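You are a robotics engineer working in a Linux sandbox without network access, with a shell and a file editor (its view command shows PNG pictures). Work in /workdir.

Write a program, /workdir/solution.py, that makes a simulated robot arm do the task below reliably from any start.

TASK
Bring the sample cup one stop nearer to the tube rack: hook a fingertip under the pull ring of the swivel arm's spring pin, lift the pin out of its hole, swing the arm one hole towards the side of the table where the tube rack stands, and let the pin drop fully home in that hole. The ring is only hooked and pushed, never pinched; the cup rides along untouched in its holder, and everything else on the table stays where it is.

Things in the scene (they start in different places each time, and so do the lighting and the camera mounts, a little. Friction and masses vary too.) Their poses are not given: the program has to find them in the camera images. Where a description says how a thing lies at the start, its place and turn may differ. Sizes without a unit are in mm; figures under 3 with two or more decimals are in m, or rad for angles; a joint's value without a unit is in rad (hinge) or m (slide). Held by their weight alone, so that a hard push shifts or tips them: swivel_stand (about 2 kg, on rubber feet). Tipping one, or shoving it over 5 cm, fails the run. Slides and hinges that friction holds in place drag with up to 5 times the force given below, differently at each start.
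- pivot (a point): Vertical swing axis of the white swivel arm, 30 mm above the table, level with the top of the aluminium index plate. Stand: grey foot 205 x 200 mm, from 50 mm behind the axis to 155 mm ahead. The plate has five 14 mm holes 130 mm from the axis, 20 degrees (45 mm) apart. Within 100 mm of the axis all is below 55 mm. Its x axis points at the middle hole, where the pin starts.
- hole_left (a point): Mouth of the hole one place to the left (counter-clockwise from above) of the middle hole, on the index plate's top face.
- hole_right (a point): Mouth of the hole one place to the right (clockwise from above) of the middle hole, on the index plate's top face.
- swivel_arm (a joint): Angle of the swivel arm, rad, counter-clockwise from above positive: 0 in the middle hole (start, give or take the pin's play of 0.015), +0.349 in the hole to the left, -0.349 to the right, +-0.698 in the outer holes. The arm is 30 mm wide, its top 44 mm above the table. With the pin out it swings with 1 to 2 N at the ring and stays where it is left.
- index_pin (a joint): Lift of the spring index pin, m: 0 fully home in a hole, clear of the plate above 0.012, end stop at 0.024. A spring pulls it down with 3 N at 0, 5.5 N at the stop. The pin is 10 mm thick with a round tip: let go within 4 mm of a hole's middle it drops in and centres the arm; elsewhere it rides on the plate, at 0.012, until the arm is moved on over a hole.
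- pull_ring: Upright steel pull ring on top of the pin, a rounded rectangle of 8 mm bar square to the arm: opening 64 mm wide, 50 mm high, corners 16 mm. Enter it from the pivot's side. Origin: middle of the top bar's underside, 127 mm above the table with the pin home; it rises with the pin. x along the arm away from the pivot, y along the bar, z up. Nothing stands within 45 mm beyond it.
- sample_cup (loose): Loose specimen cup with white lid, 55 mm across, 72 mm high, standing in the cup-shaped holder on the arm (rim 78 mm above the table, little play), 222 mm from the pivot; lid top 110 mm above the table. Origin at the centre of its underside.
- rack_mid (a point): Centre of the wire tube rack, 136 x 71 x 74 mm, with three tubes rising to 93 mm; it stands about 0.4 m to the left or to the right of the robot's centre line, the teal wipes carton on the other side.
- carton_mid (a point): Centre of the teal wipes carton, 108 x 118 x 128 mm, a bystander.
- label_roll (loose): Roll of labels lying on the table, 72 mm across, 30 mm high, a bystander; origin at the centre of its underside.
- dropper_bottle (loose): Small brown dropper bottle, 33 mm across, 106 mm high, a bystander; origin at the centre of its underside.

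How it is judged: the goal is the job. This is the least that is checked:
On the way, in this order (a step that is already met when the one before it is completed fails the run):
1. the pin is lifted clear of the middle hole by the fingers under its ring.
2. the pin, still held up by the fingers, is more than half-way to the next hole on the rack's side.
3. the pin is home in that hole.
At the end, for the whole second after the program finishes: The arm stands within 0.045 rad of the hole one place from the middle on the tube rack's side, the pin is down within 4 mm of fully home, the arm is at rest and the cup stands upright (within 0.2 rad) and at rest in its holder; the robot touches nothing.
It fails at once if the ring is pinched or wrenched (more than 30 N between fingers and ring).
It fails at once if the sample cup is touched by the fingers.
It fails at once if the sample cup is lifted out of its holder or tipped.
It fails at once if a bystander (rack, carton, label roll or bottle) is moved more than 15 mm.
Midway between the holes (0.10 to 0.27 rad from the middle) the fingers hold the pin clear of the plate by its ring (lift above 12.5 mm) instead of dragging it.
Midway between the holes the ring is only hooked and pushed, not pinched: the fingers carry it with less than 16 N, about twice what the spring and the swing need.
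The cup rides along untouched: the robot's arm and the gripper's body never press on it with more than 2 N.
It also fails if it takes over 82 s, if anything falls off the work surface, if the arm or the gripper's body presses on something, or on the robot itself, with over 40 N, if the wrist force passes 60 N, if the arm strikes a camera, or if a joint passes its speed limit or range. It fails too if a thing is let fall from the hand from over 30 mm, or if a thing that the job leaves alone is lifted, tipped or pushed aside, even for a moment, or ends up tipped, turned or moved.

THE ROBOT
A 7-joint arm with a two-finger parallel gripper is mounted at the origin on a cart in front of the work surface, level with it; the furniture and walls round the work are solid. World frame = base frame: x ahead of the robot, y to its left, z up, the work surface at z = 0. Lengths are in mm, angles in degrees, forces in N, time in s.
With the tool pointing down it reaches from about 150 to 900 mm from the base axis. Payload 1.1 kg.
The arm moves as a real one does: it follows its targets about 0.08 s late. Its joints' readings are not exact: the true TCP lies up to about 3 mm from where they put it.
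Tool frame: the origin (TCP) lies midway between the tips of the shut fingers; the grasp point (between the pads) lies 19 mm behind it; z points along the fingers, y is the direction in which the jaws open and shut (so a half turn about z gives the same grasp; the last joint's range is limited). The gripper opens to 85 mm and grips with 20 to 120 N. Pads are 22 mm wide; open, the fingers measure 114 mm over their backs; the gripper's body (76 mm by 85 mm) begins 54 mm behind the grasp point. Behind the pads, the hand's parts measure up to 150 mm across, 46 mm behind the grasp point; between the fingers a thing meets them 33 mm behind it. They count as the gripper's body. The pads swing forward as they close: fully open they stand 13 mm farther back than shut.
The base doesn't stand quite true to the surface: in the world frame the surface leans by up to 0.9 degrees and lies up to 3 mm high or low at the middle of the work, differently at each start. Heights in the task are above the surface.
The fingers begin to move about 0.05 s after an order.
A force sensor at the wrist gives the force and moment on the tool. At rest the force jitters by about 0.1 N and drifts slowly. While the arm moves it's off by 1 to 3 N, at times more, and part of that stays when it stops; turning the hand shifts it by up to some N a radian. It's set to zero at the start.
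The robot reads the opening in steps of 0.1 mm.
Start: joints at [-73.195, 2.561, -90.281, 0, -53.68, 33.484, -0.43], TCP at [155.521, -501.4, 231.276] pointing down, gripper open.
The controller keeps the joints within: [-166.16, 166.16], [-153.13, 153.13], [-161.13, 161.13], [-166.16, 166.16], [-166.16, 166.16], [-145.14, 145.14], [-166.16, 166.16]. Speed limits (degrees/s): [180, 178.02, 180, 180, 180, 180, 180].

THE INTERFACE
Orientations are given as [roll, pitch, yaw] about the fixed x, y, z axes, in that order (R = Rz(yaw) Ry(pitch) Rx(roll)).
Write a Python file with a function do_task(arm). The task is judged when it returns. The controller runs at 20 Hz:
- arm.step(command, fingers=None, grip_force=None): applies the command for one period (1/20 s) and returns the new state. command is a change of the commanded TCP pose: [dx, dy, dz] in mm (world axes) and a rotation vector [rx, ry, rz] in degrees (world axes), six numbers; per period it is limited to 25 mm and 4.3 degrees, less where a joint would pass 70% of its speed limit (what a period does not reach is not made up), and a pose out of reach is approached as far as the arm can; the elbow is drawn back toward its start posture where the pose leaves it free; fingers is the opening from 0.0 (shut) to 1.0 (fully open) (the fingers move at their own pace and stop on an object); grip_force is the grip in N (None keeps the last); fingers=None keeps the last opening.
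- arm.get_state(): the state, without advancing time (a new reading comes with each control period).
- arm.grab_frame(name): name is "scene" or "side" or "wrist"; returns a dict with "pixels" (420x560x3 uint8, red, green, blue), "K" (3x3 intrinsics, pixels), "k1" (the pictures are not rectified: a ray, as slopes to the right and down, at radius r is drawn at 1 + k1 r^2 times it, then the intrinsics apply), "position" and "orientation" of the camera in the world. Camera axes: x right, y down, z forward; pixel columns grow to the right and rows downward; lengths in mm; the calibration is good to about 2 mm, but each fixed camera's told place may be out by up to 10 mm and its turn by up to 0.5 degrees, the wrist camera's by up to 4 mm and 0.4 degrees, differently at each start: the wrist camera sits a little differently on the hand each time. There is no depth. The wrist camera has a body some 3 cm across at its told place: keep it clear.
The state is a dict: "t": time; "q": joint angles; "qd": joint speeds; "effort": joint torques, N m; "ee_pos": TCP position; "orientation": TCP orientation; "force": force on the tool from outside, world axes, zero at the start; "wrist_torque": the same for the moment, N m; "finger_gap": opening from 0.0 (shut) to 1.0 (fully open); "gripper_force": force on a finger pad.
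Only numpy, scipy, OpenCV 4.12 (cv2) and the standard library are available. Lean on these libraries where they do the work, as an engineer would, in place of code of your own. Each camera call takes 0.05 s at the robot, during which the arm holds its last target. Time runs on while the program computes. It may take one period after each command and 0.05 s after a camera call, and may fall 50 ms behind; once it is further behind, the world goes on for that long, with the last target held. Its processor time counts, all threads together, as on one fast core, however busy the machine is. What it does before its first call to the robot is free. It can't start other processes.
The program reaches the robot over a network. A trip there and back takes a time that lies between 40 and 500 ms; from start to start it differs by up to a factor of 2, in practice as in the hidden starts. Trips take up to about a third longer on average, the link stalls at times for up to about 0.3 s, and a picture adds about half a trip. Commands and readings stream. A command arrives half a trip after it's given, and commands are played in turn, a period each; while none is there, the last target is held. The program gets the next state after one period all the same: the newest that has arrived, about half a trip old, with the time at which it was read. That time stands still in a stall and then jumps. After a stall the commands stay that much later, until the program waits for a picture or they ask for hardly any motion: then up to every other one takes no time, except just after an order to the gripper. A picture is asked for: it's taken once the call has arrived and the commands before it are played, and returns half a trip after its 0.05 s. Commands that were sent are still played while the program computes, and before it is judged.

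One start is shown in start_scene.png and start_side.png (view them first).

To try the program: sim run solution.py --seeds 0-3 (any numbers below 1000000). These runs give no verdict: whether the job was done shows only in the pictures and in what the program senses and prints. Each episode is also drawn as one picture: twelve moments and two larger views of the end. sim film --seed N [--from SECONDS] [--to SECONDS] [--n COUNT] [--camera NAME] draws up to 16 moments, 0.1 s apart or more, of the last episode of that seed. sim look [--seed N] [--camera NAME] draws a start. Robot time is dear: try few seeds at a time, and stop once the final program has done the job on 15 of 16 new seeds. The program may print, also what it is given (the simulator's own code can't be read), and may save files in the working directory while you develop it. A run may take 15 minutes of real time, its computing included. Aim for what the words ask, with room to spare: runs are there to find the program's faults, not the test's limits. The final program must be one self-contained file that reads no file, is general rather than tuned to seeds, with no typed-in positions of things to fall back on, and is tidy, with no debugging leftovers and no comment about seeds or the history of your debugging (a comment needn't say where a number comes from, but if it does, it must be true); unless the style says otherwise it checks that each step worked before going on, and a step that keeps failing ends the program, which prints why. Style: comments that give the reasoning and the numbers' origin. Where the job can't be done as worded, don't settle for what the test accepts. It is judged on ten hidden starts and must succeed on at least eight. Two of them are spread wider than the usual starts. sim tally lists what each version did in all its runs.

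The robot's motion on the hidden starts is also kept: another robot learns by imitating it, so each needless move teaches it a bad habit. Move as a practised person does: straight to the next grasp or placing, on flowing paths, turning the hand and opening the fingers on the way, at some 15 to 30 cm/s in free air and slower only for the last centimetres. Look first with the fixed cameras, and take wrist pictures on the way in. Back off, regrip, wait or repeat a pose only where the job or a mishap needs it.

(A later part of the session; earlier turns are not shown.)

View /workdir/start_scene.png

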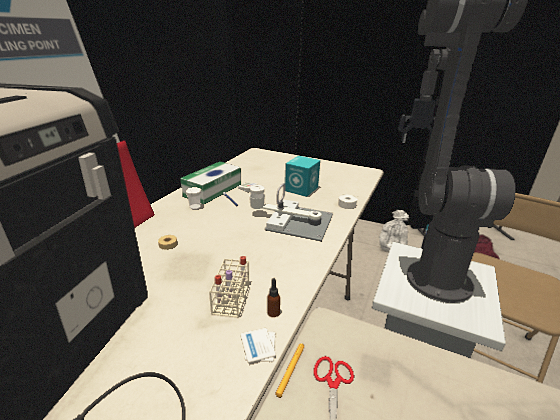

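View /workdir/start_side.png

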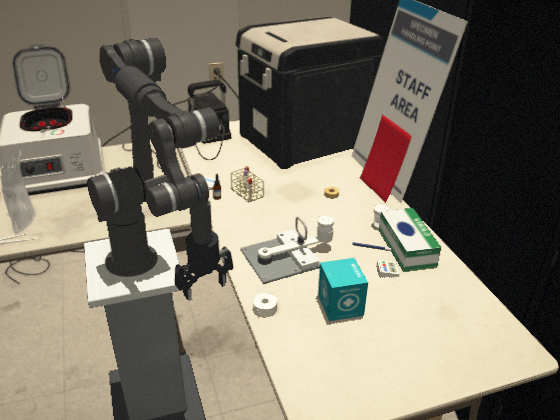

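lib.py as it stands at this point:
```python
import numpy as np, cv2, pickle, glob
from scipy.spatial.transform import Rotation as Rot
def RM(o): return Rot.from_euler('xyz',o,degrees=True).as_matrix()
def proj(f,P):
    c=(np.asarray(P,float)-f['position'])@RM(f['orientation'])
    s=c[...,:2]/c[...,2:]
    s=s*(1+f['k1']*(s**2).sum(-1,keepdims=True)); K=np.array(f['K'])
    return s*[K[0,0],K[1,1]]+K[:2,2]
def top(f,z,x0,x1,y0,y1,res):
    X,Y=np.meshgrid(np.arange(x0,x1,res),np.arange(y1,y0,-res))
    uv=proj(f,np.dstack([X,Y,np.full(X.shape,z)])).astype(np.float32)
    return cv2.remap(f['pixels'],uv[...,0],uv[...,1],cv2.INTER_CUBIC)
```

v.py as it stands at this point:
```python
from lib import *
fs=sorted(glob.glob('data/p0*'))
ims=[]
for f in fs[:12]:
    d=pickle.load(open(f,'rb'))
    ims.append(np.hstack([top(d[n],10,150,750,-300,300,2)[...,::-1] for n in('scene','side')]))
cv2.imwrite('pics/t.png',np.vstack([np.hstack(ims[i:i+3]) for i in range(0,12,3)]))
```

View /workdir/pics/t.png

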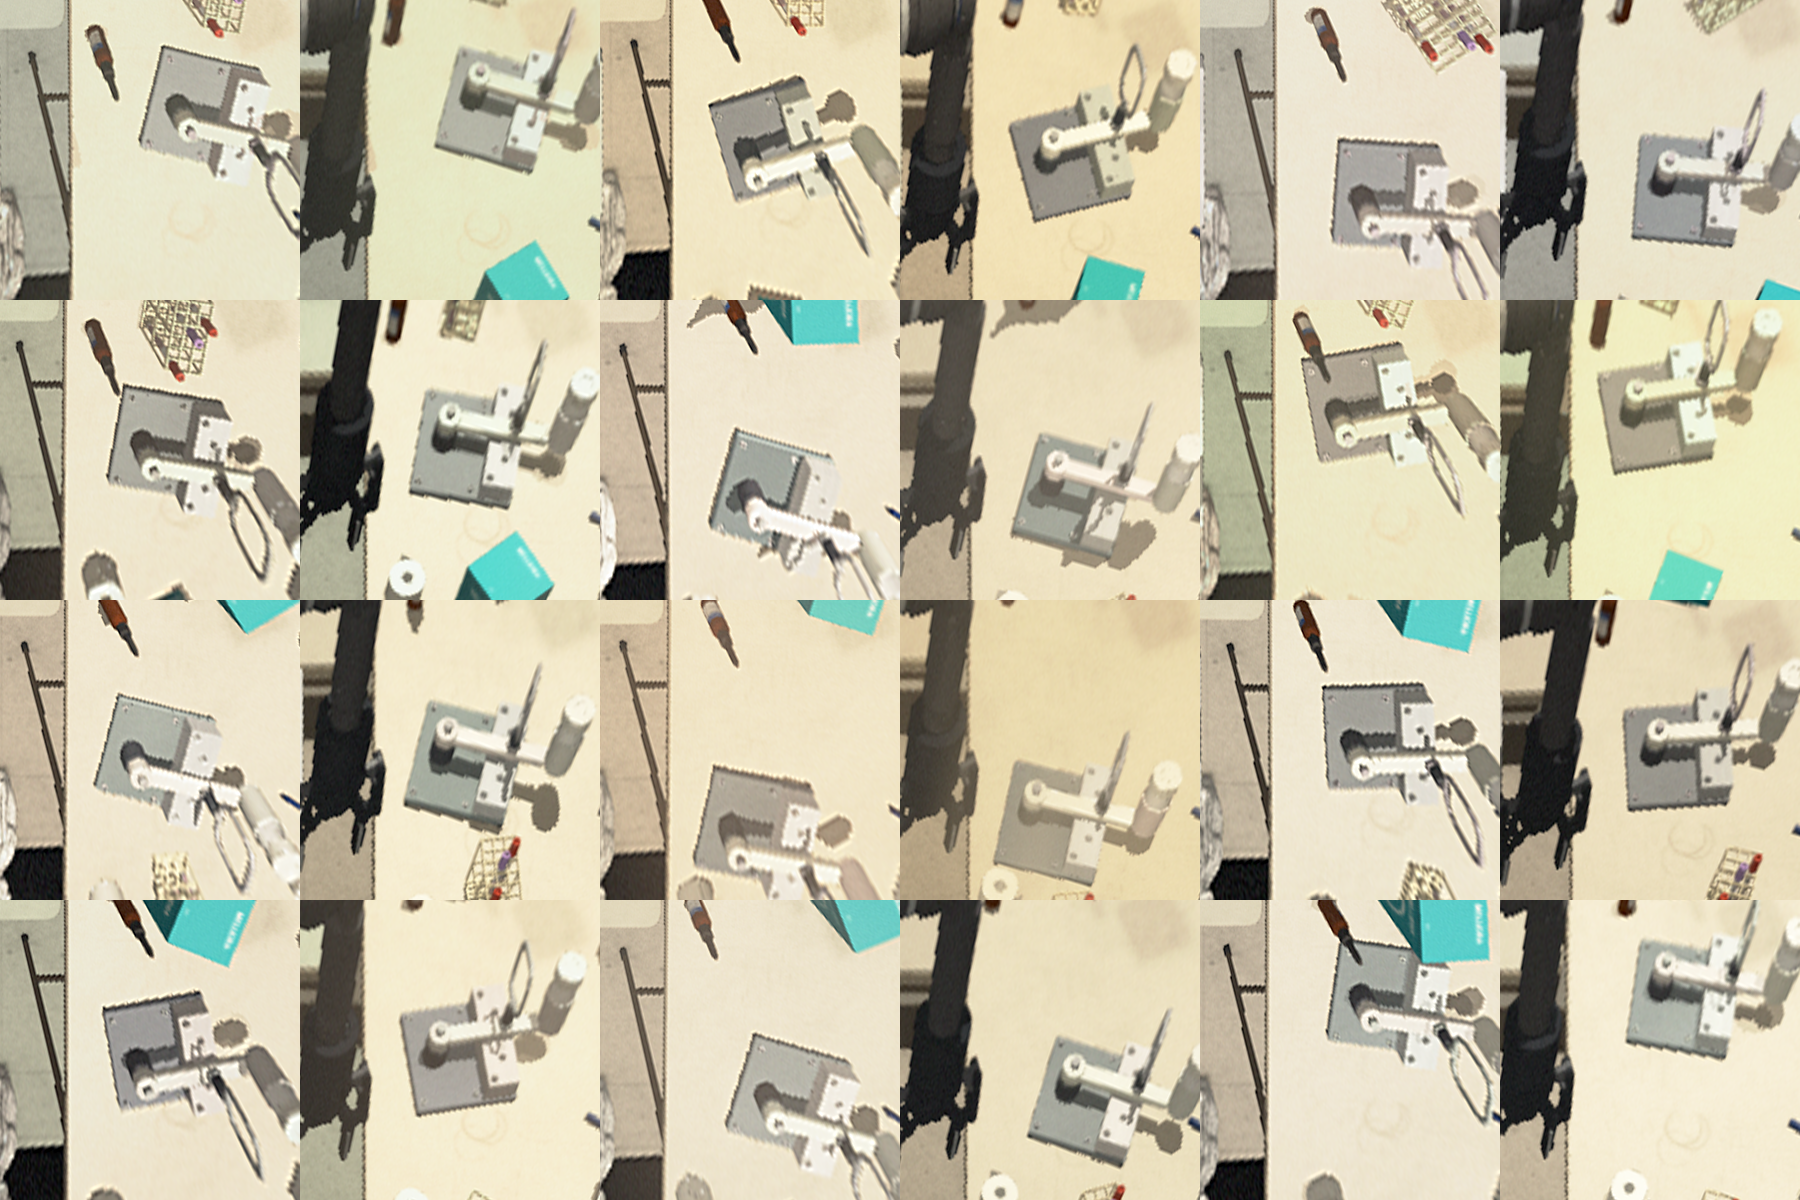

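```bash
cd /workdir; cat > probe1.py <<'E'
import numpy as np, pickle
from scipy.spatial.transform import Rotation as Rot
def RM(o): return Rot.from_euler('xyz',o,degrees=True)
def tool(yaw,dip): return Rot.from_euler('z',yaw,degrees=True)*Rot.from_euler('y',-(90-dip),degrees=True)*Rot.from_euler('x',180,degrees=True)
def do_task(arm):
    s=arm.get_state(); cur=[np.array(s['ee_pos']),RM(s['orientation'])]; log=[]; fr=[]
    def go(p,R,T,f=None):
        n=int(T*20); p0,R0=cur; rv=(R*R0.inv()).as_rotvec(degrees=True); u0=0
        for i in range(1,n+1):
            u=i/n;u=u*u*(3-2*u)
            log.append(arm.step(np.r_[(p-p0)*(u-u0),rv*(u-u0)],fingers=f));u0=u
        cur[:]=np.array(p,float),R
        for i in range(12): log.append(arm.step([0]*6))
        s=log[-1];print(np.round(s['ee_pos']-p,2),np.round((RM(s['orientation'])*R.inv()).as_rotvec(degrees=True),2),np.round(s['q']),np.round(s['force'],1),s['finger_gap'])
        fr.append(dict(s=s,**{n:arm.grab_frame(n) for n in('wrist','side','scene')}))
    piv=np.array([490,-90,0]);y=-17;a=np.array([np.cos(np.radians(y)),np.sin(np.radians(y)),0]);Z=np.array([0,0,1])
    go(piv+a*120+Z*230,tool(y,90),3,1)
    go(piv+a*60+Z*180,tool(y,90),1,1)
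    go(piv+a*60+Z*180,tool(y+70,90),2,1)
    go(piv+a*60+Z*170,tool(y,60),2,1)
    go(piv+a*40+Z*150,tool(y,40),1.5,.4)
    go(piv+a*50+Z*130,tool(y,30),1.5,.4)
    go(piv+a*85+Z*115,tool(y,20),1.5,.4)
    go(piv+a*85+Z*115,tool(y+20,20),1.5,0)
    go(piv+a*85+Z*115,tool(y-20,20),2.5,0)
    pickle.dump((log,fr),open('/workdir/data/p1.pkl','wb'))
E
sim run probe1.py --seeds 0; cat > v.py <<'E'
from lib import *
log,fr=pickle.load(open('data/p1.pkl','rb'))
for n in('wrist','side','scene'):
    ims=[f[n]['pixels'][...,::-1] for f in fr]
    cv2.imwrite(f'pics/t_{n}.png',np.vstack([np.hstack(ims[i:i+3]) for i in range(0,9,3)]))
E
python3 v.py
```

View /workdir/pics/t_wrist.png

View /workdir/pics/t_scene.png

```text
seed 0: ran (34.28 s)
  peaks (forces smoothed over 0.04 s; joint_speed as a share of its limit): {'wrist_N': 0.78, 'joint_speed': 0.7}
  printed:
    [ 0.07 -0.3   0.59] [-0.01 -0.07 -0.  ] [-12.  15. -77.   0. -50.  38.   5.] [-1.5 -0.4 -0.1] 1.0004215456674472
    [-0.01 -0.4   0.65] [-0.03 -0.07  0.01] [-12.   9. -90.  -0. -50.  31.   5.] [-1.4 -0.4 -0.1] 1.0004215456674472
    [-0.24 -0.35  0.61] [-0.03 -0.04  0.07] [-12.   9. -90.  -0. -50.  31. -65.] [-1.8 -2.4  0. ] 1.0004215456674472
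    [ 0.05 -0.67  0.57] [ 0.05 -0.05 -0.09] [  -8.  -13. -118.   -6.  -41.    4.   12.] [-1.3 -0.5 -0.7] 1.0004215456674472
    [0.14 0.53 0.79] [-0.01 -0.13  0.1 ] [  -1.  -27. -143.  -41.  -24.   -5.   50.] [-0.8 -0.6 -1.1] 0.39929742388758777
    [ 0.03 -0.93  1.91] [ 0.07  0.14 -0.11] [  -5.  -23. -154. -134.  -12.    2.  141.] [-0.6 -0.5 -1.2] 0.39929742388758777
    [-0.47  8.47  5.15] [-0.45  0.73 -0.63] [  -6.   -9. -152. -159.   -9.   25.  166.] [-0.3 -0.6 -1.4] 0.39929742388758777
    [-3.13 86.44 35.8 ] [-5.02  2.47 -7.97] [   1.  -12. -158. -166.  -42.   -8.  166.] [-0.8 -0.5 -1.7] 0.0
    [-3.56 86.12 35.35] [-2.37  5.13 -8.03] [  38.   10. -129.  -79.  -49.   21.  130.] [-0.3 -0.7 -1.1] 0.0
seed 0 drawn, picture: /workdir/pics/film_15_0.png
1 run
```

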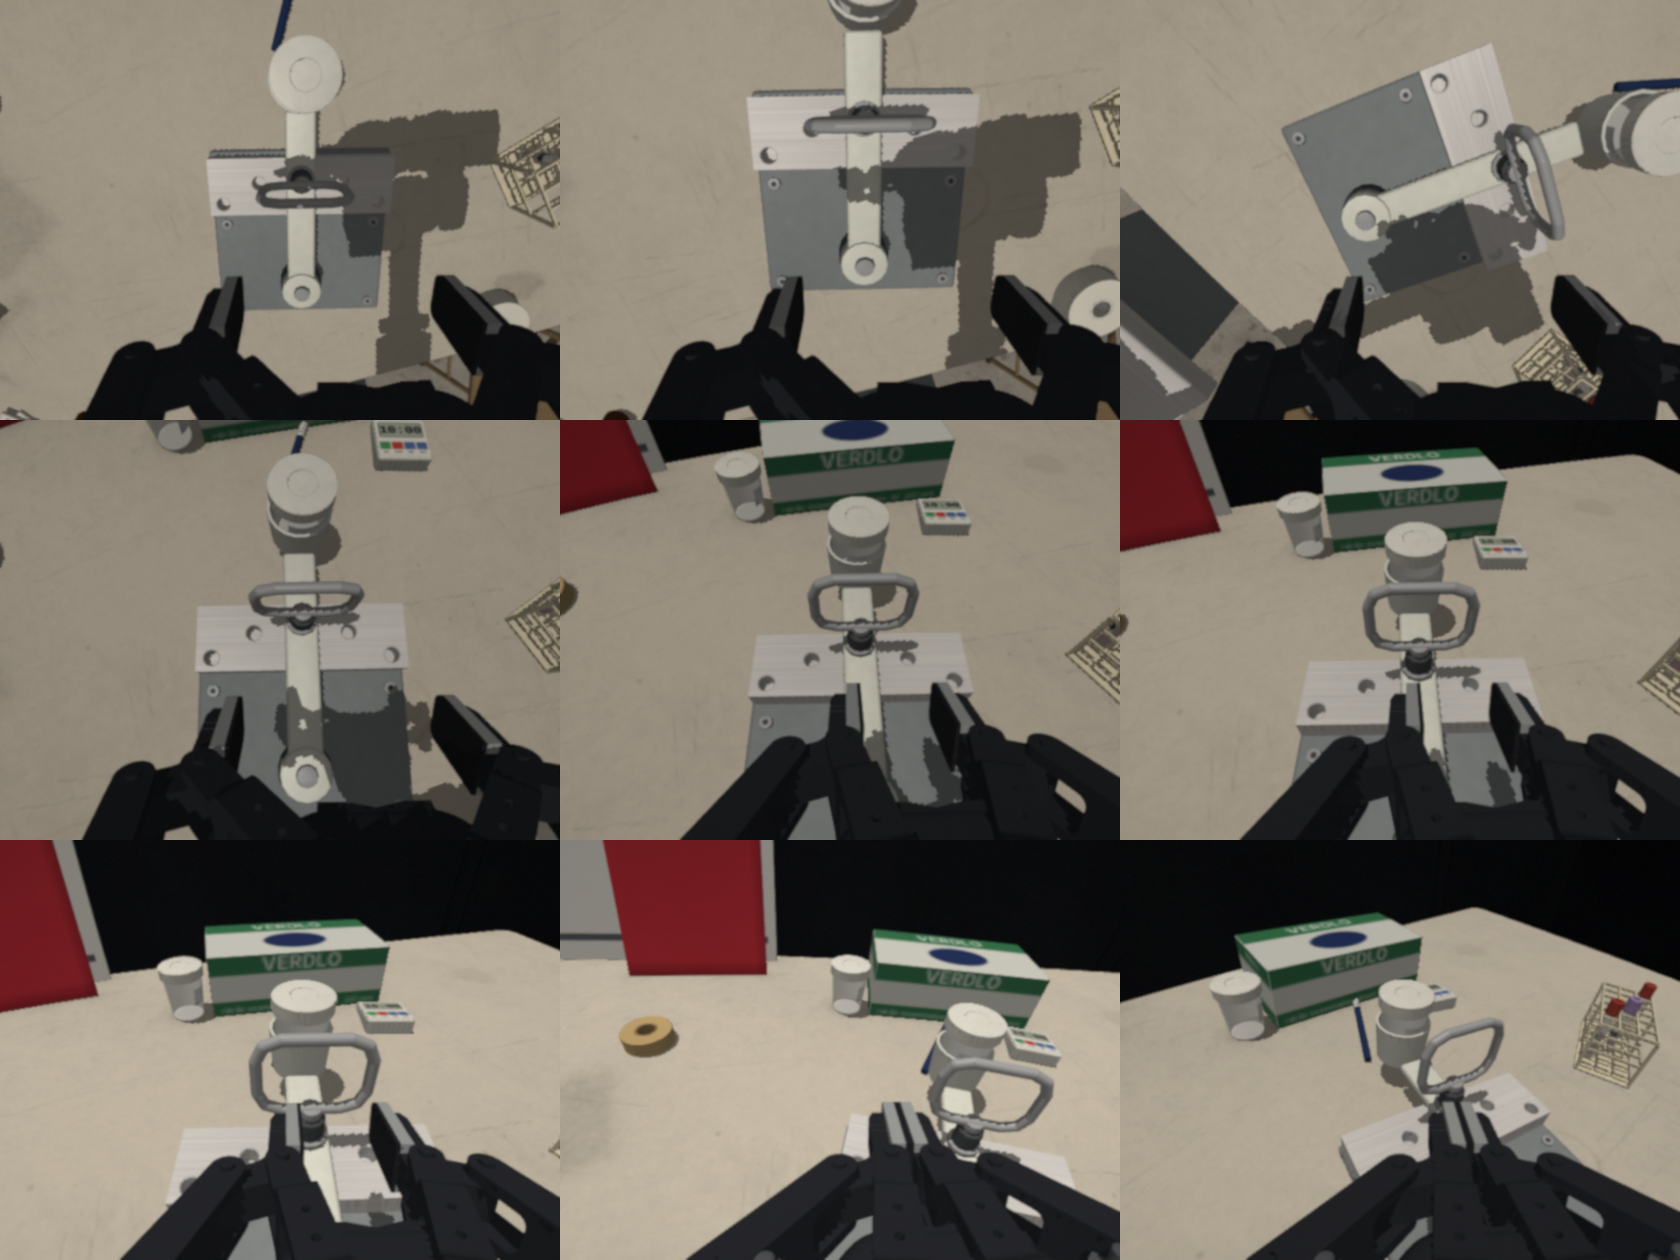

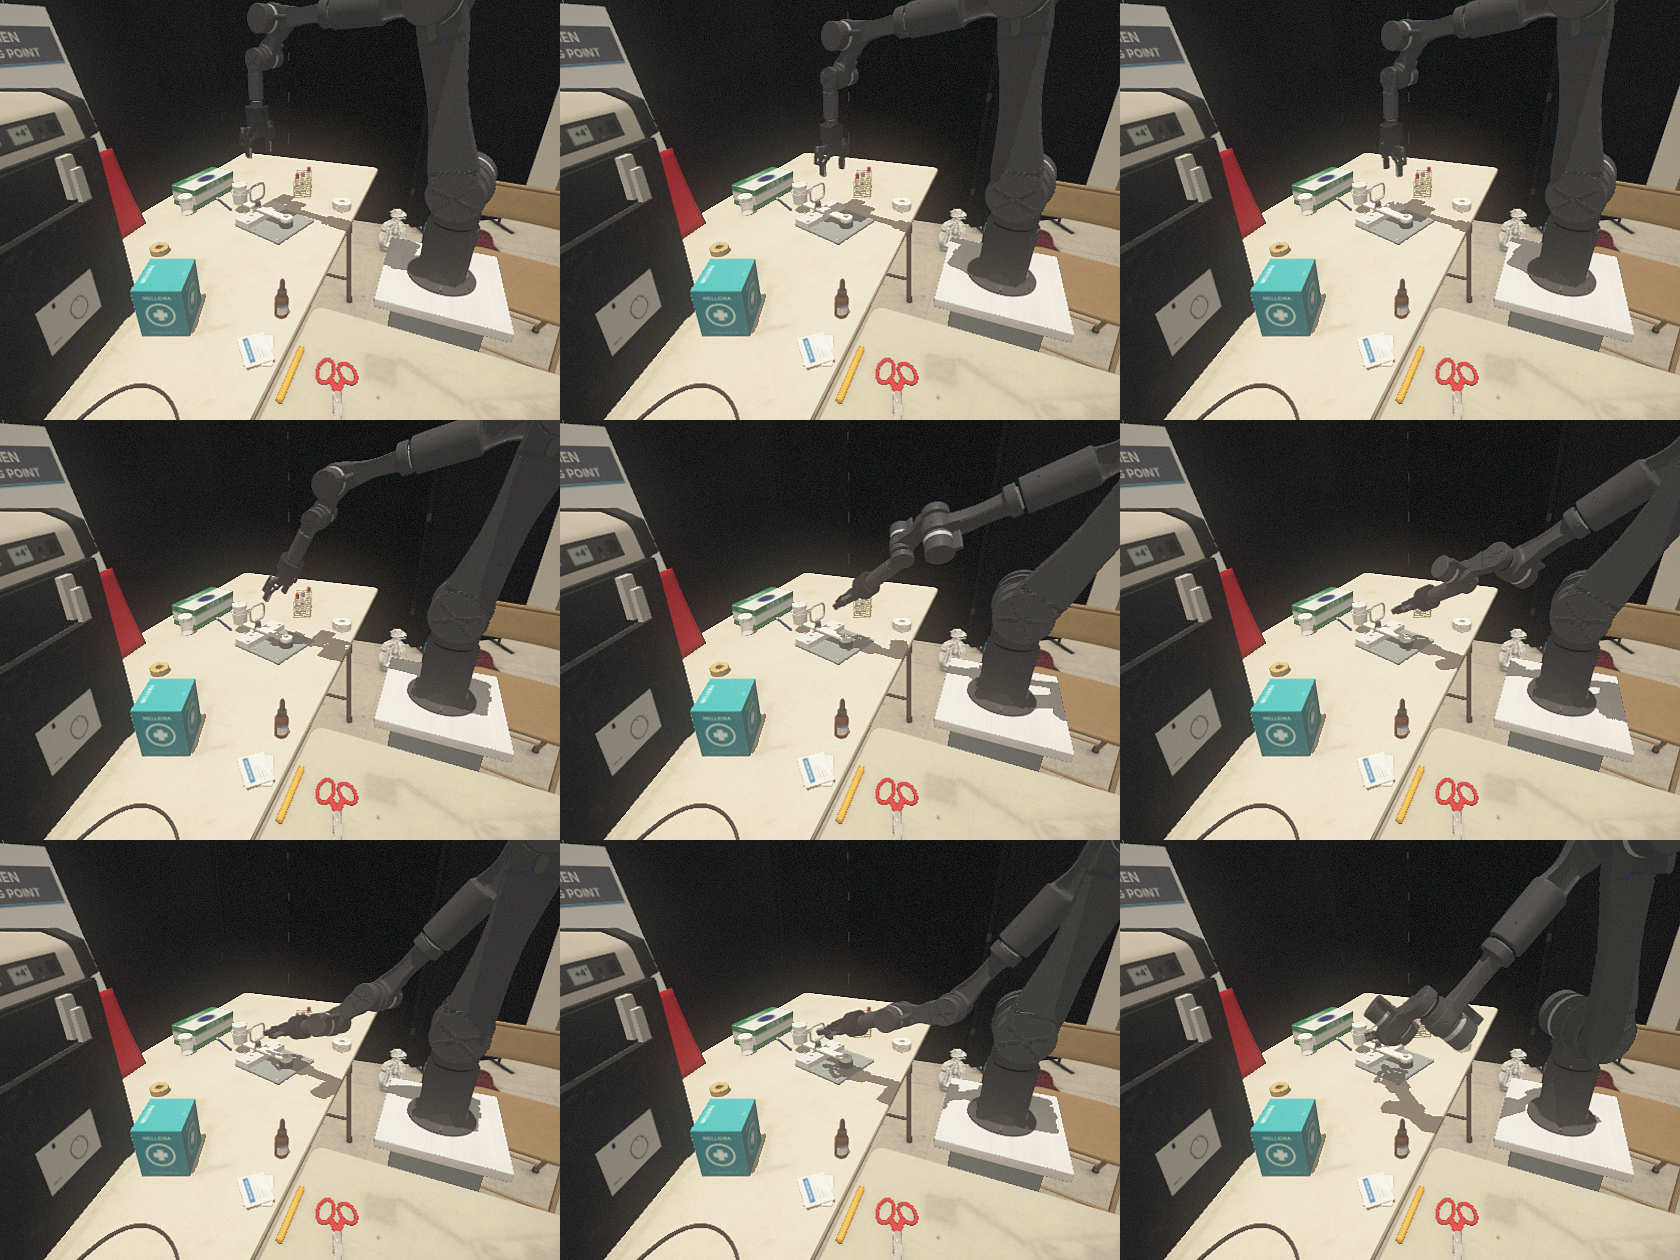

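```bash
cd /workdir; cat > kin.py <<'E'
from lib import *
from scipy.optimize import least_squares
log,fr=pickle.load(open('data/p1.pkl','rb'))
L=log[::3]
Q=np.radians([s['q'] for s in L]);P=np.array([s['ee_pos'] for s in L]);R=np.array([RM(s['orientation']) for s in L])
def fk(x,Q):
    Rr=np.tile(np.eye(3),(len(Q),1,1));p=np.zeros((len(Q),3))
    for j in range(7):
        w=x[6*j:6*j+3];w=w/np.linalg.norm(w);c=x[6*j+3:6*j+6]
        Rj=Rot.from_rotvec(Q[:,j:j+1]*w).as_matrix()
        p=p+np.einsum('nij,nj->ni',Rr,c-Rj@c);Rr=Rr@Rj
    return p+Rr@x[42:45],Rr@Rot.from_rotvec(x[45:48]).as_matrix()
def res(x,wp):
    p,r=fk(x,Q)
    return np.r_[wp*(p-P).ravel(),300*Rot.from_matrix(r@R.transpose(0,2,1)).as_rotvec().ravel(),[np.linalg.norm(x[6*j:6*j+3])-1 for j in range(7)],[.01*x[6*j:6*j+3]@x[6*j+3:6*j+6] for j in range(7)]]
rng=np.random.default_rng(0);best=None
for t in range(12):
    ax=np.array([[0,0,1],[0,1,0],[0,-1,0],[0,0,1],[0,-1,0],[0,1,0],[0,0,1]],float)+rng.normal(size=(7,3))*.3*(t>0)
    x=np.r_[np.hstack([ax,np.zeros((7,3))]).ravel(),0,0,1500,rng.normal(size=3)]
    r=least_squares(res,x,args=(0,),max_nfev=30);r=least_squares(res,r.x,args=(1,),max_nfev=40,x_scale='jac')
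    print(r.cost)
    if best is None or r.cost<best.cost:best=r
    if r.cost<20:break
np.set_printoptions(suppress=True,precision=3);print(best.x[:42].reshape(7,6),best.x[42:]);np.save('data/kin.npy',best.x)
for s in log[::8]:print(round(s['t'],2),s['q'].round(1),s['force'].round(1))
E
python3 kin.py
```

```text
1.610430618608565e-21
[[  -0.     -0.      1.      0.     -0.     -0.  ]
 [  -0.      1.     -0.      0.      0.    272.63]
 [   0.     -1.      0.     -0.      0.    668.94]
 [  -0.     -0.      1.     -0.     12.      0.  ]
 [   0.     -1.     -0.     -0.     -0.   1105.76]
 [  -0.      1.      0.     -0.     -0.   1234.46]
 [  -0.     -0.      1.      0.      3.92    0.  ]] [  -0.       3.92  1542.72    -0.      -0.     901.637]
0.0 [-73.2   2.6 -90.3   0.  -53.7  33.5  -0.4] [0. 0. 0.]
0.34 [-72.9   2.4 -90.3   0.  -53.7  33.5  -0.4] [-0.8  0.3  0. ]
0.73 [-68.4   0.4 -92.3   0.  -54.4  32.9  -0. ] [-1.3 -0.7 -0.2]
1.14 [-58.7  -2.3 -94.9   0.  -55.2  32.1   1.4] [-0.4  0.6  0.1]
1.52 [-46.4  -3.  -95.5   0.  -55.5  31.9   3.7] [-1.3  0.6  0.3]
1.93 [-33.1  -0.3 -93.    0.  -54.7  32.4   5.9] [ 0.2  0.4 -0. ]
2.34 [-21.9   5.6 -87.2   0.  -52.8  34.3   6.5] [-0.7  0.7 -0.2]
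2.73 [-15.2  11.2 -81.2   0.  -51.   36.5   5.8] [-0.7  0.5 -1.2]
3.14 [-12.2  14.7 -77.4   0.  -49.9  38.    5. ] [-1.2 -0.3 -0.2]
4.69 [-12.1  14.8 -77.2   0.  -49.8  38.1   4.9] [-1.7 -0.4 -0.1]
5.09 [-12.1  14.6 -77.8  -0.  -49.8  37.8   4.9] [-1.4 -0.5 -0.3]
5.47 [-11.8  11.4 -84.3  -0.  -49.9  34.3   5.1] [-1.6 -0.4  0.1]
5.89 [-11.6   8.6 -89.9  -0.  -50.2  31.2   5.4] [-1.6 -0.7  0. ]
7.45 [-11.5   8.6 -90.1  -0.  -50.2  31.1   5.5] [-1.3 -0.4 -0. ]
7.85 [-11.5   8.6 -90.1  -0.  -50.2  31.1   4.4] [-1.1 -0.3  0.1]
8.25 [-11.5   8.6 -90.1  -0.  -50.2  31.1  -6.9] [-1.6 -1.2  0. ]
8.64 [-11.5   8.6 -90.1  -0.  -50.2  31.1 -25.7] [-1.9 -2.2 -0.2]
9.06 [-11.5   8.6 -90.1  -0.  -50.2  31.1 -46.8] [-2.6 -2.2  0.1]
9.43 [-11.5   8.6 -90.1  -0.  -50.3  31.1 -60.5] [-1.8 -2.   0.5]
9.85 [-11.5   8.6 -90.1  -0.  -50.3  31.1 -64.6] [-1.7 -2.4  0.1]
11.42 [-11.6   8.6 -90.    0.1 -50.3  31.1 -64.6] [-1.8 -2.3  0.1]
11.81 [-12.4   7.2 -91.8   1.2 -49.9  29.2 -60.5] [-2.  -2.2  0.1]
12.2 [-14.2   1.9 -98.3   3.8 -48.1  23.1 -47.6] [-1.7 -2.2  0.4]
12.61 [ -14.6   -5.2 -107.3    4.6  -45.2   14.5  -27.6] [-2.1 -0.  -0.4]
13.0 [ -11.7  -10.5 -114.6    0.1  -42.5    7.4   -4.7] [-1.3 -1.2 -0.5]
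13.41 [  -8.5  -12.7 -118.1   -5.7  -41.     4.3   11.4] [-1.4 -0.3 -0.8]
14.99 [  -8.2  -12.9 -118.3   -6.2  -40.7    4.3   12.1] [-1.3 -0.4 -0.7]
15.39 [  -8.1  -13.3 -119.    -6.5  -40.4    3.9   12.4] [-1.1 -0.9 -0.6]
15.79 [  -6.6  -17.3 -125.1  -10.2  -38.2   -1.3   16.7] [-0.5 -0.2 -1. ]
16.18 [  -3.6  -22.1 -133.7  -20.7  -34.    -6.9   28.5] [-0.9 -0.8 -0.7]
16.59 [  -0.9  -26.3 -142.3  -38.4  -25.4   -5.9   47.1] [-1.1 -0.6 -1.4]
16.99 [  -0.9  -26.8 -143.4  -40.9  -23.6   -4.8   49.8] [-0.8 -0.6 -1.1]
18.56 [  -1.   -26.8 -143.4  -40.8  -23.3   -4.5   49.8] [-1.7 -0.5 -0.8]
18.97 [  -2.2  -27.1 -146.7  -51.9  -15.5   -0.7   60.5] [-0.8 -0.6 -1.3]
19.36 [  -7.9  -27.1 -151.2  -87.9   -0.4    7.1   93.3] [-1.2 -0.9 -1.9]
19.77 [  -5.4  -24.2 -153.5 -127.7  -10.1    2.7  134.4] [-0.7 -0.5 -1.1]
20.15 [  -5.1  -23.3 -154.2 -134.   -12.3    2.2  141.2] [-0.6 -0.7 -0.9]
21.73 [  -5.   -23.3 -154.3 -134.2  -12.5    2.1  141.2] [-0.5 -0.6 -1.1]
22.12 [  -5.   -21.  -154.7 -143.7  -15.3    2.1  150.8] [-0.4 -0.7 -1.2]
22.52 [  -6.   -15.3 -155.  -157.1  -19.1    6.4  163.7] [-0.5  0.1 -0.8]
22.91 [  -6.4  -11.1 -153.1 -159.9  -11.7   19.2  166.1] [-0.7 -0.3 -0.6]
23.32 [  -5.9   -9.1 -151.8 -159.3   -8.8   24.6  166.1] [-0.5 -0.4 -1.3]
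25.1 [  -6.    -9.1 -151.7 -159.3   -8.7   24.7  166.1] [-0.6 -0.8 -1.4]
25.5 [  -6.   -10.  -151.8 -160.    -9.2   23.4  166.1] [ 0.1 -0.8 -1.2]
25.89 [  -5.1  -13.6 -153.5 -163.6  -12.9   16.6  166.1] [-0.7 -0.5 -1.4]
26.3 [  -1.9  -15.1 -156.5 -166.1  -28.2    2.3  166.1] [-0.4 -0.6 -1.7]
26.68 [   1.3  -12.7 -158.1 -166.1  -41.8   -7.6  166.1] [-0.9 -0.5 -1.1]
28.41 [   1.3  -13.  -158.1 -166.1  -39.9   -6.6  165.9] [-0.8 -0.7 -1.3]
28.81 [   1.3  -13.  -158.  -166.1  -39.9   -6.6  165.9] [-0.7 -0.6 -1.3]
29.21 [   6.4  -13.  -157.3 -153.7  -39.5   -5.2  158.3] [-0.6 -1.5 -1.1]
29.61 [  19.1  -10.5 -153.8 -126.4  -41.1   -0.5  143.5] [-1.  -0.1 -1.9]
30.01 [  28.9   -5.5 -147.5 -105.4  -43.4    6.8  135. ] [-0.3 -0.7 -1.7]
30.41 [  34.3    0.5 -140.   -91.7  -45.3   13.7  131.5] [ 0.3 -1.  -1.3]
30.81 [  36.6    5.9 -133.1  -83.1  -47.1   18.7  130.1] [-0.4 -0.7 -1.1]
31.19 [  37.4    9.2 -129.1  -79.   -48.5   21.   129.6] [-0.1 -0.7 -1.2]
```

```bash
cd /workdir; cat > km.py <<'E'
from lib import *
np.set_printoptions(suppress=True,precision=2,linewidth=160)
W=np.array([[0,0,1],[0,1,0],[0,-1,0],[0,0,1],[0,-1,0],[0,1,0],[0,0,1.]])
C=np.array([[0,0,0],[0,0,272.63],[0,0,668.94],[0,12,0],[0,0,1105.76],[0,0,1234.46],[0,3.92,0]])/1000
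T=np.array([0,3.92,1542.72])/1000;RT=np.diag([-1.,-1,1])
q0=np.radians([-73.195, 2.561, -90.281, 0, -53.68, 33.484, -0.43])
LIM=np.radians([166.16,153.13,161.13,166.16,166.16,145.14,166.16])
def rot(w,a):
    K=np.array([[0,-w[2],w[1]],[w[2],0,-w[0]],[-w[1],w[0],0]]);return np.eye(3)+np.sin(a)*K+(1-np.cos(a))*K@K
def fk(q):
    R=np.eye(3);p=np.zeros(3);ws=[];cs=[]
    for j in range(7):
        ws.append(R@W[j]);cs.append(p+R@C[j]);Rj=rot(W[j],q[j]);p=p+R@(C[j]-Rj@C[j]);R=R@Rj
    p=p+R@T;ws=np.array(ws)
    return p,R@RT,np.vstack([np.cross(ws,p-np.array(cs)).T,ws.T]),np.array(cs)
if __name__=='__main__':
    log,fr=pickle.load(open('data/p1.pkl','rb'))
    for a,b in zip(log[::8],log[1::8]):
        q=np.radians(a['q']);p,R,J,_=fk(q);U,S,V=np.linalg.svd(J);n=V[-1]*np.sign(V[-1][4])
        print(round(a['t'],2),a['q'].round(0),n,'g %.2f'%np.degrees(n@(q0-q)),'v %.2f'%(n@a['qd']),'s %.3f'%S[-1],np.abs(R-RM(a['orientation'])).max().round(3))
E
python3 km.py
```

```text
0.0 [-73.   3. -90.   0. -54.  33.  -0.] [ 0.   -0.16 -0.27  0.    0.72  0.62 -0.  ] g -0.01 v 0.21 s 0.260 0.0
0.34 [-73.   2. -90.   0. -54.  33.  -0.] [ 0.   -0.16 -0.27  0.    0.72  0.62 -0.  ] g -0.03 v 0.49 s 0.260 0.0
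0.73 [-68.   0. -92.   0. -54.  33.  -0.] [ 0.   -0.16 -0.26  0.    0.72  0.62  0.  ] g -0.01 v -0.06 s 0.262 0.0
1.14 [-59.  -2. -95.   0. -55.  32.   1.] [ 0.   -0.17 -0.26  0.    0.72  0.62  0.  ] g -0.02 v -0.03 s 0.266 0.0
1.52 [-46.  -3. -96.   0. -55.  32.   4.] [ 0.   -0.17 -0.26  0.    0.72  0.63  0.  ] g -0.03 v -0.06 s 0.267 0.0
1.93 [-33.  -0. -93.   0. -55.  32.   6.] [ 0.   -0.16 -0.26  0.    0.72  0.62  0.  ] g 0.17 v -0.05 s 0.263 0.0
2.34 [-22.   6. -87.   0. -53.  34.   6.] [ 0.   -0.16 -0.27  0.    0.73  0.61 -0.  ] g 0.18 v -0.08 s 0.255 0.0
2.73 [-15.  11. -81.   0. -51.  36.   6.] [ 0.   -0.15 -0.29  0.    0.73  0.6  -0.  ] g 0.13 v 0.04 s 0.244 0.0
3.14 [-12.  15. -77.   0. -50.  38.   5.] [ 0.   -0.15 -0.29  0.    0.73  0.59 -0.  ] g 0.15 v 0.06 s 0.237 0.0
4.69 [-12.  15. -77.   0. -50.  38.   5.] [ 0.   -0.15 -0.29  0.    0.74  0.59 -0.  ] g 0.09 v 0.00 s 0.237 0.0
5.09 [-12.  15. -78.  -0. -50.  38.   5.] [-0.   -0.15 -0.29 -0.    0.73  0.59  0.  ] g 0.06 v -0.31 s 0.237 0.0
5.47 [-12.  11. -84.  -0. -50.  34.   5.] [-0.   -0.15 -0.28 -0.    0.73  0.6   0.  ] g -0.22 v -0.00 s 0.249 0.0
5.89 [-12.   9. -90.  -0. -50.  31.   5.] [-0.   -0.15 -0.27 -0.    0.73  0.61  0.  ] g -0.10 v -0.16 s 0.258 0.0
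7.45 [-12.   9. -90.  -0. -50.  31.   5.] [-0.   -0.15 -0.27 -0.    0.73  0.61  0.  ] g -0.04 v -0.05 s 0.258 0.0
7.85 [-12.   9. -90.  -0. -50.  31.   4.] [-0.   -0.15 -0.27 -0.    0.73  0.61  0.  ] g -0.04 v -0.06 s 0.258 0.0
8.25 [-12.   9. -90.  -0. -50.  31.  -7.] [-0.   -0.15 -0.27 -0.    0.73  0.61  0.  ] g -0.04 v 0.06 s 0.258 0.0
8.64 [-12.   9. -90.  -0. -50.  31. -26.] [-0.   -0.15 -0.27 -0.    0.73  0.61  0.  ] g -0.04 v 0.09 s 0.258 0.0
9.06 [-12.   9. -90.  -0. -50.  31. -47.] [-0.   -0.15 -0.27 -0.    0.73  0.61  0.  ] g -0.04 v 0.07 s 0.258 0.0
9.43 [-12.   9. -90.  -0. -50.  31. -60.] [-0.   -0.15 -0.27 -0.    0.73  0.61  0.  ] g -0.02 v -0.07 s 0.258 0.0
9.85 [-12.   9. -90.  -0. -50.  31. -65.] [-0.   -0.15 -0.27 -0.    0.73  0.61  0.  ] g -0.02 v -0.08 s 0.258 0.0
11.42 [-12.   9. -90.   0. -50.  31. -65.] [ 0.   -0.15 -0.27  0.    0.73  0.61 -0.  ] g 0.00 v 0.02 s 0.258 0.0
11.81 [-12.   7. -92.   1. -50.  29. -60.] [ 0.   -0.15 -0.26  0.    0.73  0.61 -0.  ] g 0.03 v 0.24 s 0.260 0.0
12.2 [-14.   2. -98.   4. -48.  23. -48.] [ 0.01 -0.15 -0.25  0.    0.72  0.62  0.  ] g -0.14 v 0.18 s 0.267 0.0
12.61 [ -15.   -5. -107.    5.  -45.   14.  -28.] [ 0.01 -0.15 -0.24  0.    0.72  0.63  0.  ] g 0.04 v 0.07 s 0.230 0.0
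13.0 [ -12.  -11. -115.    0.  -43.    7.   -5.] [ 0.   -0.15 -0.23 -0.    0.72  0.64  0.  ] g 0.88 v 0.14 s 0.179 0.0
13.41 [  -9.  -13. -118.   -6.  -41.    4.   11.] [-0.02 -0.15 -0.23  0.    0.72  0.64 -0.01] g 2.17 v 0.51 s 0.157 0.0
14.99 [  -8.  -13. -118.   -6.  -41.    4.   12.] [-0.02 -0.15 -0.23  0.01  0.72  0.64 -0.02] g 2.08 v -0.09 s 0.155 0.0
15.39 [  -8.  -13. -119.   -7.  -40.    4.   12.] [-0.02 -0.15 -0.23  0.01  0.72  0.64 -0.02] g 2.03 v -0.58 s 0.152 0.0
15.79 [  -7.  -17. -125.  -10.  -38.   -1.   17.] [-0.04 -0.16 -0.22  0.02  0.71  0.64 -0.04] g 4.03 v 0.28 s 0.115 0.0
16.18 [  -4.  -22. -134.  -21.  -34.   -7.   28.] [-0.1  -0.16 -0.2   0.11  0.7   0.63 -0.16] g 12.78 v 0.13 s 0.073 0.0
16.59 [  -1.  -26. -142.  -38.  -25.   -6.   47.] [-0.19 -0.13 -0.14  0.27  0.65  0.54 -0.38] g 33.92 v 0.03 s 0.055 0.0
16.99 [  -1.  -27. -143.  -41.  -24.   -5.   50.] [-0.2  -0.12 -0.13  0.28  0.65  0.53 -0.39] g 35.43 v 0.56 s 0.054 0.0
18.56 [  -1.  -27. -143.  -41.  -23.   -4.   50.] [-0.2  -0.12 -0.13  0.28  0.65  0.53 -0.39] g 34.68 v 1.45 s 0.054 0.0
18.97 [  -2.  -27. -147.  -52.  -16.   -1.   60.] [-0.23 -0.08 -0.1   0.29  0.66  0.49 -0.42] g 40.30 v 1.06 s 0.046 0.0
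19.36 [  -8.  -27. -151.  -88.   -0.    7.   93.] [-0.35 -0.02 -0.02 -0.1   0.78  0.5  -0.1 ] g -7.62 v 9.84 s 0.023 0.0
19.77 [  -5.  -24. -154. -128.  -10.    3.  134.] [-0.29 -0.08  0.07 -0.26  0.77  0.5   0.08] g -39.25 v -0.21 s 0.031 0.0
20.15 [  -5.  -23. -154. -134.  -12.    2.  141.] [-0.27 -0.1   0.08 -0.22  0.78  0.51  0.05] g -32.71 v -1.18 s 0.034 0.0
21.73 [  -5.  -23. -154. -134.  -12.    2.  141.] [-0.27 -0.1   0.08 -0.22  0.78  0.51  0.05] g -32.01 v 0.15 s 0.033 0.0
22.12 [  -5.  -21. -155. -144.  -15.    2.  151.] [-0.22 -0.12  0.1  -0.17  0.79  0.52  0.01] g -21.34 v -0.56 s 0.039 0.0
22.52 [  -6.  -15. -155. -157.  -19.    6.  164.] [-0.14 -0.14  0.11 -0.09  0.81  0.54 -0.03] g -8.29 v 6.02 s 0.060 0.0
22.91 [  -6.  -11. -153. -160.  -12.   19.  166.] [-0.13 -0.09  0.13 -0.1   0.8   0.56 -0.  ] g -24.55 v 19.55 s 0.086 0.0
23.32 [  -6.   -9. -152. -159.   -9.   25.  166.] [-0.13 -0.06  0.14 -0.1   0.79  0.57 -0.  ] g -30.00 v 1.84 s 0.098 0.0
25.1 [  -6.   -9. -152. -159.   -9.   25.  166.] [-0.13 -0.06  0.14 -0.1   0.79  0.57 -0.  ] g -30.15 v -0.01 s 0.098 0.0
25.5 [  -6.  -10. -152. -160.   -9.   23.  166.] [-0.12 -0.07  0.14 -0.1   0.79  0.57  0.  ] g -29.14 v -12.87 s 0.096 0.0
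25.89 [  -5.  -14. -153. -164.  -13.   17.  166.] [-0.11 -0.1   0.13 -0.08  0.8   0.56  0.  ] g -22.41 v -17.43 s 0.080 0.0
26.3 [  -2.  -15. -156. -166.  -28.    2.  166.] [-0.08 -0.2   0.09 -0.03  0.82  0.52 -0.04] g 5.40 v -80.63 s 0.062 0.0
26.68 [   1.  -13. -158. -166.  -42.   -8.  166.] [-0.06 -0.28  0.06  0.02  0.82  0.48 -0.09] g 32.22 v -13.39 s 0.057 0.0
28.41 [   1.  -13. -158. -166.  -40.   -7.  166.] [-0.06 -0.27  0.06  0.02  0.82  0.49 -0.08] g 29.30 v -0.01 s 0.056 0.0
28.81 [   1.  -13. -158. -166.  -40.   -7.  166.] [-0.06 -0.27  0.06  0.02  0.82  0.49 -0.08] g 29.26 v 0.09 s 0.056 0.0
29.21 [   6.  -13. -157. -154.  -40.   -5.  158.] [-0.12 -0.26  0.05  0.02  0.81  0.49 -0.14] g 41.59 v 5.83 s 0.060 0.0
29.61 [  19.  -10. -154. -126.  -41.   -1.  143.] [-0.2  -0.25  0.02 -0.    0.77  0.51 -0.22] g 55.29 v 1.83 s 0.081 0.0
30.01 [  29.   -6. -148. -105.  -43.    7.  135.] [-0.22 -0.23 -0.04 -0.04  0.74  0.56 -0.2 ] g 48.55 v -0.51 s 0.119 0.0
30.41 [  34.    1. -140.  -92.  -45.   14.  132.] [-0.19 -0.22 -0.08 -0.07  0.72  0.6  -0.16] g 36.78 v -1.64 s 0.164 0.0
30.81 [  37.    6. -133.  -83.  -47.   19.  130.] [-0.16 -0.2  -0.11 -0.07  0.72  0.62 -0.12] g 27.96 v -2.83 s 0.205 0.0
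31.19 [  37.    9. -129.  -79.  -48.   21.  130.] [-0.15 -0.2  -0.12 -0.07  0.71  0.63 -0.1 ] g 24.16 v -2.24 s 0.229 0.0
```

```bash
cd /workdir; cat > ks.py <<'E'
from km import *
import itertools,sys
from multiprocessing import Pool
def tool(yaw,dip): return Rot.from_euler('z',yaw,degrees=True)*Rot.from_euler('y',-(90-dip),degrees=True)*Rot.from_euler('x',180,degrees=True)
def ax(y): return np.array([np.cos(np.radians(y)),np.sin(np.radians(y)),0])
def run(a):
    x,y,yaw,sd,dip,mode=a
    piv=np.array([x,y,0])/1000;Z=np.array([0,0,1.]);q=q0.copy();p0=fk(q)[0]
    def hy(ang):
        r=piv+ax(yaw+ang)*.13;az=np.degrees(np.arctan2(r[1],r[0]))
        if mode=='al':return yaw+ang
        if mode=='mid':return yaw+sd*10
        if mode=='az':return yaw+ang+np.clip(az-yaw-ang,-25,25)
    path=[]
    p1=piv+ax(yaw)*.08+Z*.14
    for u in np.linspace(0,1,40): path.append((p0+(p1-p0)*u,tool(-72.8+(hy(0)+72.8)*u,90+(dip-90)*u)))
    p2=piv+ax(yaw)*.135+Z*.105
    for u in np.linspace(0,1,8): path.append((p1+(p2-p1)*u,tool(hy(0),dip)))
    for u in np.linspace(0,1,15): path.append((piv+ax(yaw+sd*20*u)*.135+Z*.125,tool(hy(sd*20*u),dip)))
    for u in np.linspace(0,1,8): path.append((piv+ax(yaw+sd*20)*(.135-.04*u)+Z*(.105+.03*u),tool(hy(sd*20),dip)))
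    Q=[];S=[]
    for p,R in path:
        for k in range(3):
            pp,RR,J,_=fk(q);e=np.r_[p-pp,(R*Rot.from_matrix(RR).inv()).as_rotvec()]
            q=q+J.T@np.linalg.solve(J@J.T+1e-5*np.eye(6),e)
        Q.append(q);S.append(np.linalg.svd(J)[1][-1])
    Q=np.degrees(Q)
    return min(S),np.abs(Q[:,2]).max(),np.abs(Q[:,3]).max(),np.abs(Q[:,6]).max(),np.abs(np.diff(Q[48:63],axis=0)).max()*14,np.abs(np.diff(Q[:40],axis=0)).max()*39
if __name__=='__main__':
  with Pool(4) as P:
    for mode in('al','mid','az'):
      for dip in(35,40,45,50,55):
        A=list(itertools.product((400,450,510),(-150,-50,50,150),(-25,-10,0,10,25),(1,-1),[dip],[mode]))
        r=np.array(P.map(run,A))
        print(mode,dip,'smin',np.percentile(r[:,0],[0,10,50]).round(3)*100,'max q3,q4,q7,swingrate,apprate',r[:,1:].max(0).round(),'p90',np.percentile(r[:,1:],90,axis=0).round())
E
OMP_NUM_THREADS=1 python3 ks.py
```

```text
al 35 smin [0.2 0.7 3.2] max q3,q4,q7,swingrate,apprate [ 159.  283.  279.  914. 1662.] p90 [156. 272. 254. 430. 856.]
al 40 smin [0.3 1.1 3.2] max q3,q4,q7,swingrate,apprate [152. 109. 121. 625. 541.] p90 [149.  92. 113. 344. 393.]
al 45 smin [2.4 3.4 4.9] max q3,q4,q7,swingrate,apprate [145.  62. 114. 172. 356.] p90 [143.  61. 103. 138. 252.]
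al 50 smin [5.8 6.5 8.1] max q3,q4,q7,swingrate,apprate [140.  50. 107.  74. 229.] p90 [138.  49.  94.  72. 182.]
al 55 smin [ 9.2  9.8 11.8] max q3,q4,q7,swingrate,apprate [134.  41. 100.  50. 167.] p90 [133.  40.  85.  49. 150.]
mid 35 smin [0.1 1.1 6.1] max q3,q4,q7,swingrate,apprate [ 163.  272.  268.  485. 2810.] p90 [156. 171. 173.  60. 934.]
mid 40 smin [0.2 0.8 6.3] max q3,q4,q7,swingrate,apprate [152. 128. 129. 273. 626.] p90 [149.  89. 111.  64. 342.]
mid 45 smin [2.6 3.5 7.4] max q3,q4,q7,swingrate,apprate [146.  62. 109.  44. 351.] p90 [143.  61.  98.  34. 247.]
mid 50 smin [6.  6.6 9.5] max q3,q4,q7,swingrate,apprate [140.  50. 101.  24. 219.] p90 [138.  48.  87.  21. 179.]
mid 55 smin [ 9.2  9.8 12.2] max q3,q4,q7,swingrate,apprate [135.  41.  94.  16. 172.] p90 [134.  39.  77.  15. 151.]
az 35 smin [0.1 0.2 0.6] max q3,q4,q7,swingrate,apprate [ 163.  249.  248. 1045. 4028.] p90 [ 157.  165.  167.  264. 1751.]
az 40 smin [0.1 0.3 0.9] max q3,q4,q7,swingrate,apprate [156. 105. 109. 458. 781.] p90 [151.  82.  96. 317. 500.]
az 45 smin [1.9 2.8 3.1] max q3,q4,q7,swingrate,apprate [148.  62.  93. 155. 274.] p90 [144.  54.  72. 131. 220.]
az 50 smin [5.8 6.  6.8] max q3,q4,q7,swingrate,apprate [142.  48.  82.  76. 176.] p90 [138.  38.  59.  73. 145.]
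az 55 smin [ 9.   9.2 10.5] max q3,q4,q7,swingrate,apprate [136.  37.  73.  51. 143.] p90 [134.  27.  48.  50. 130.]
```

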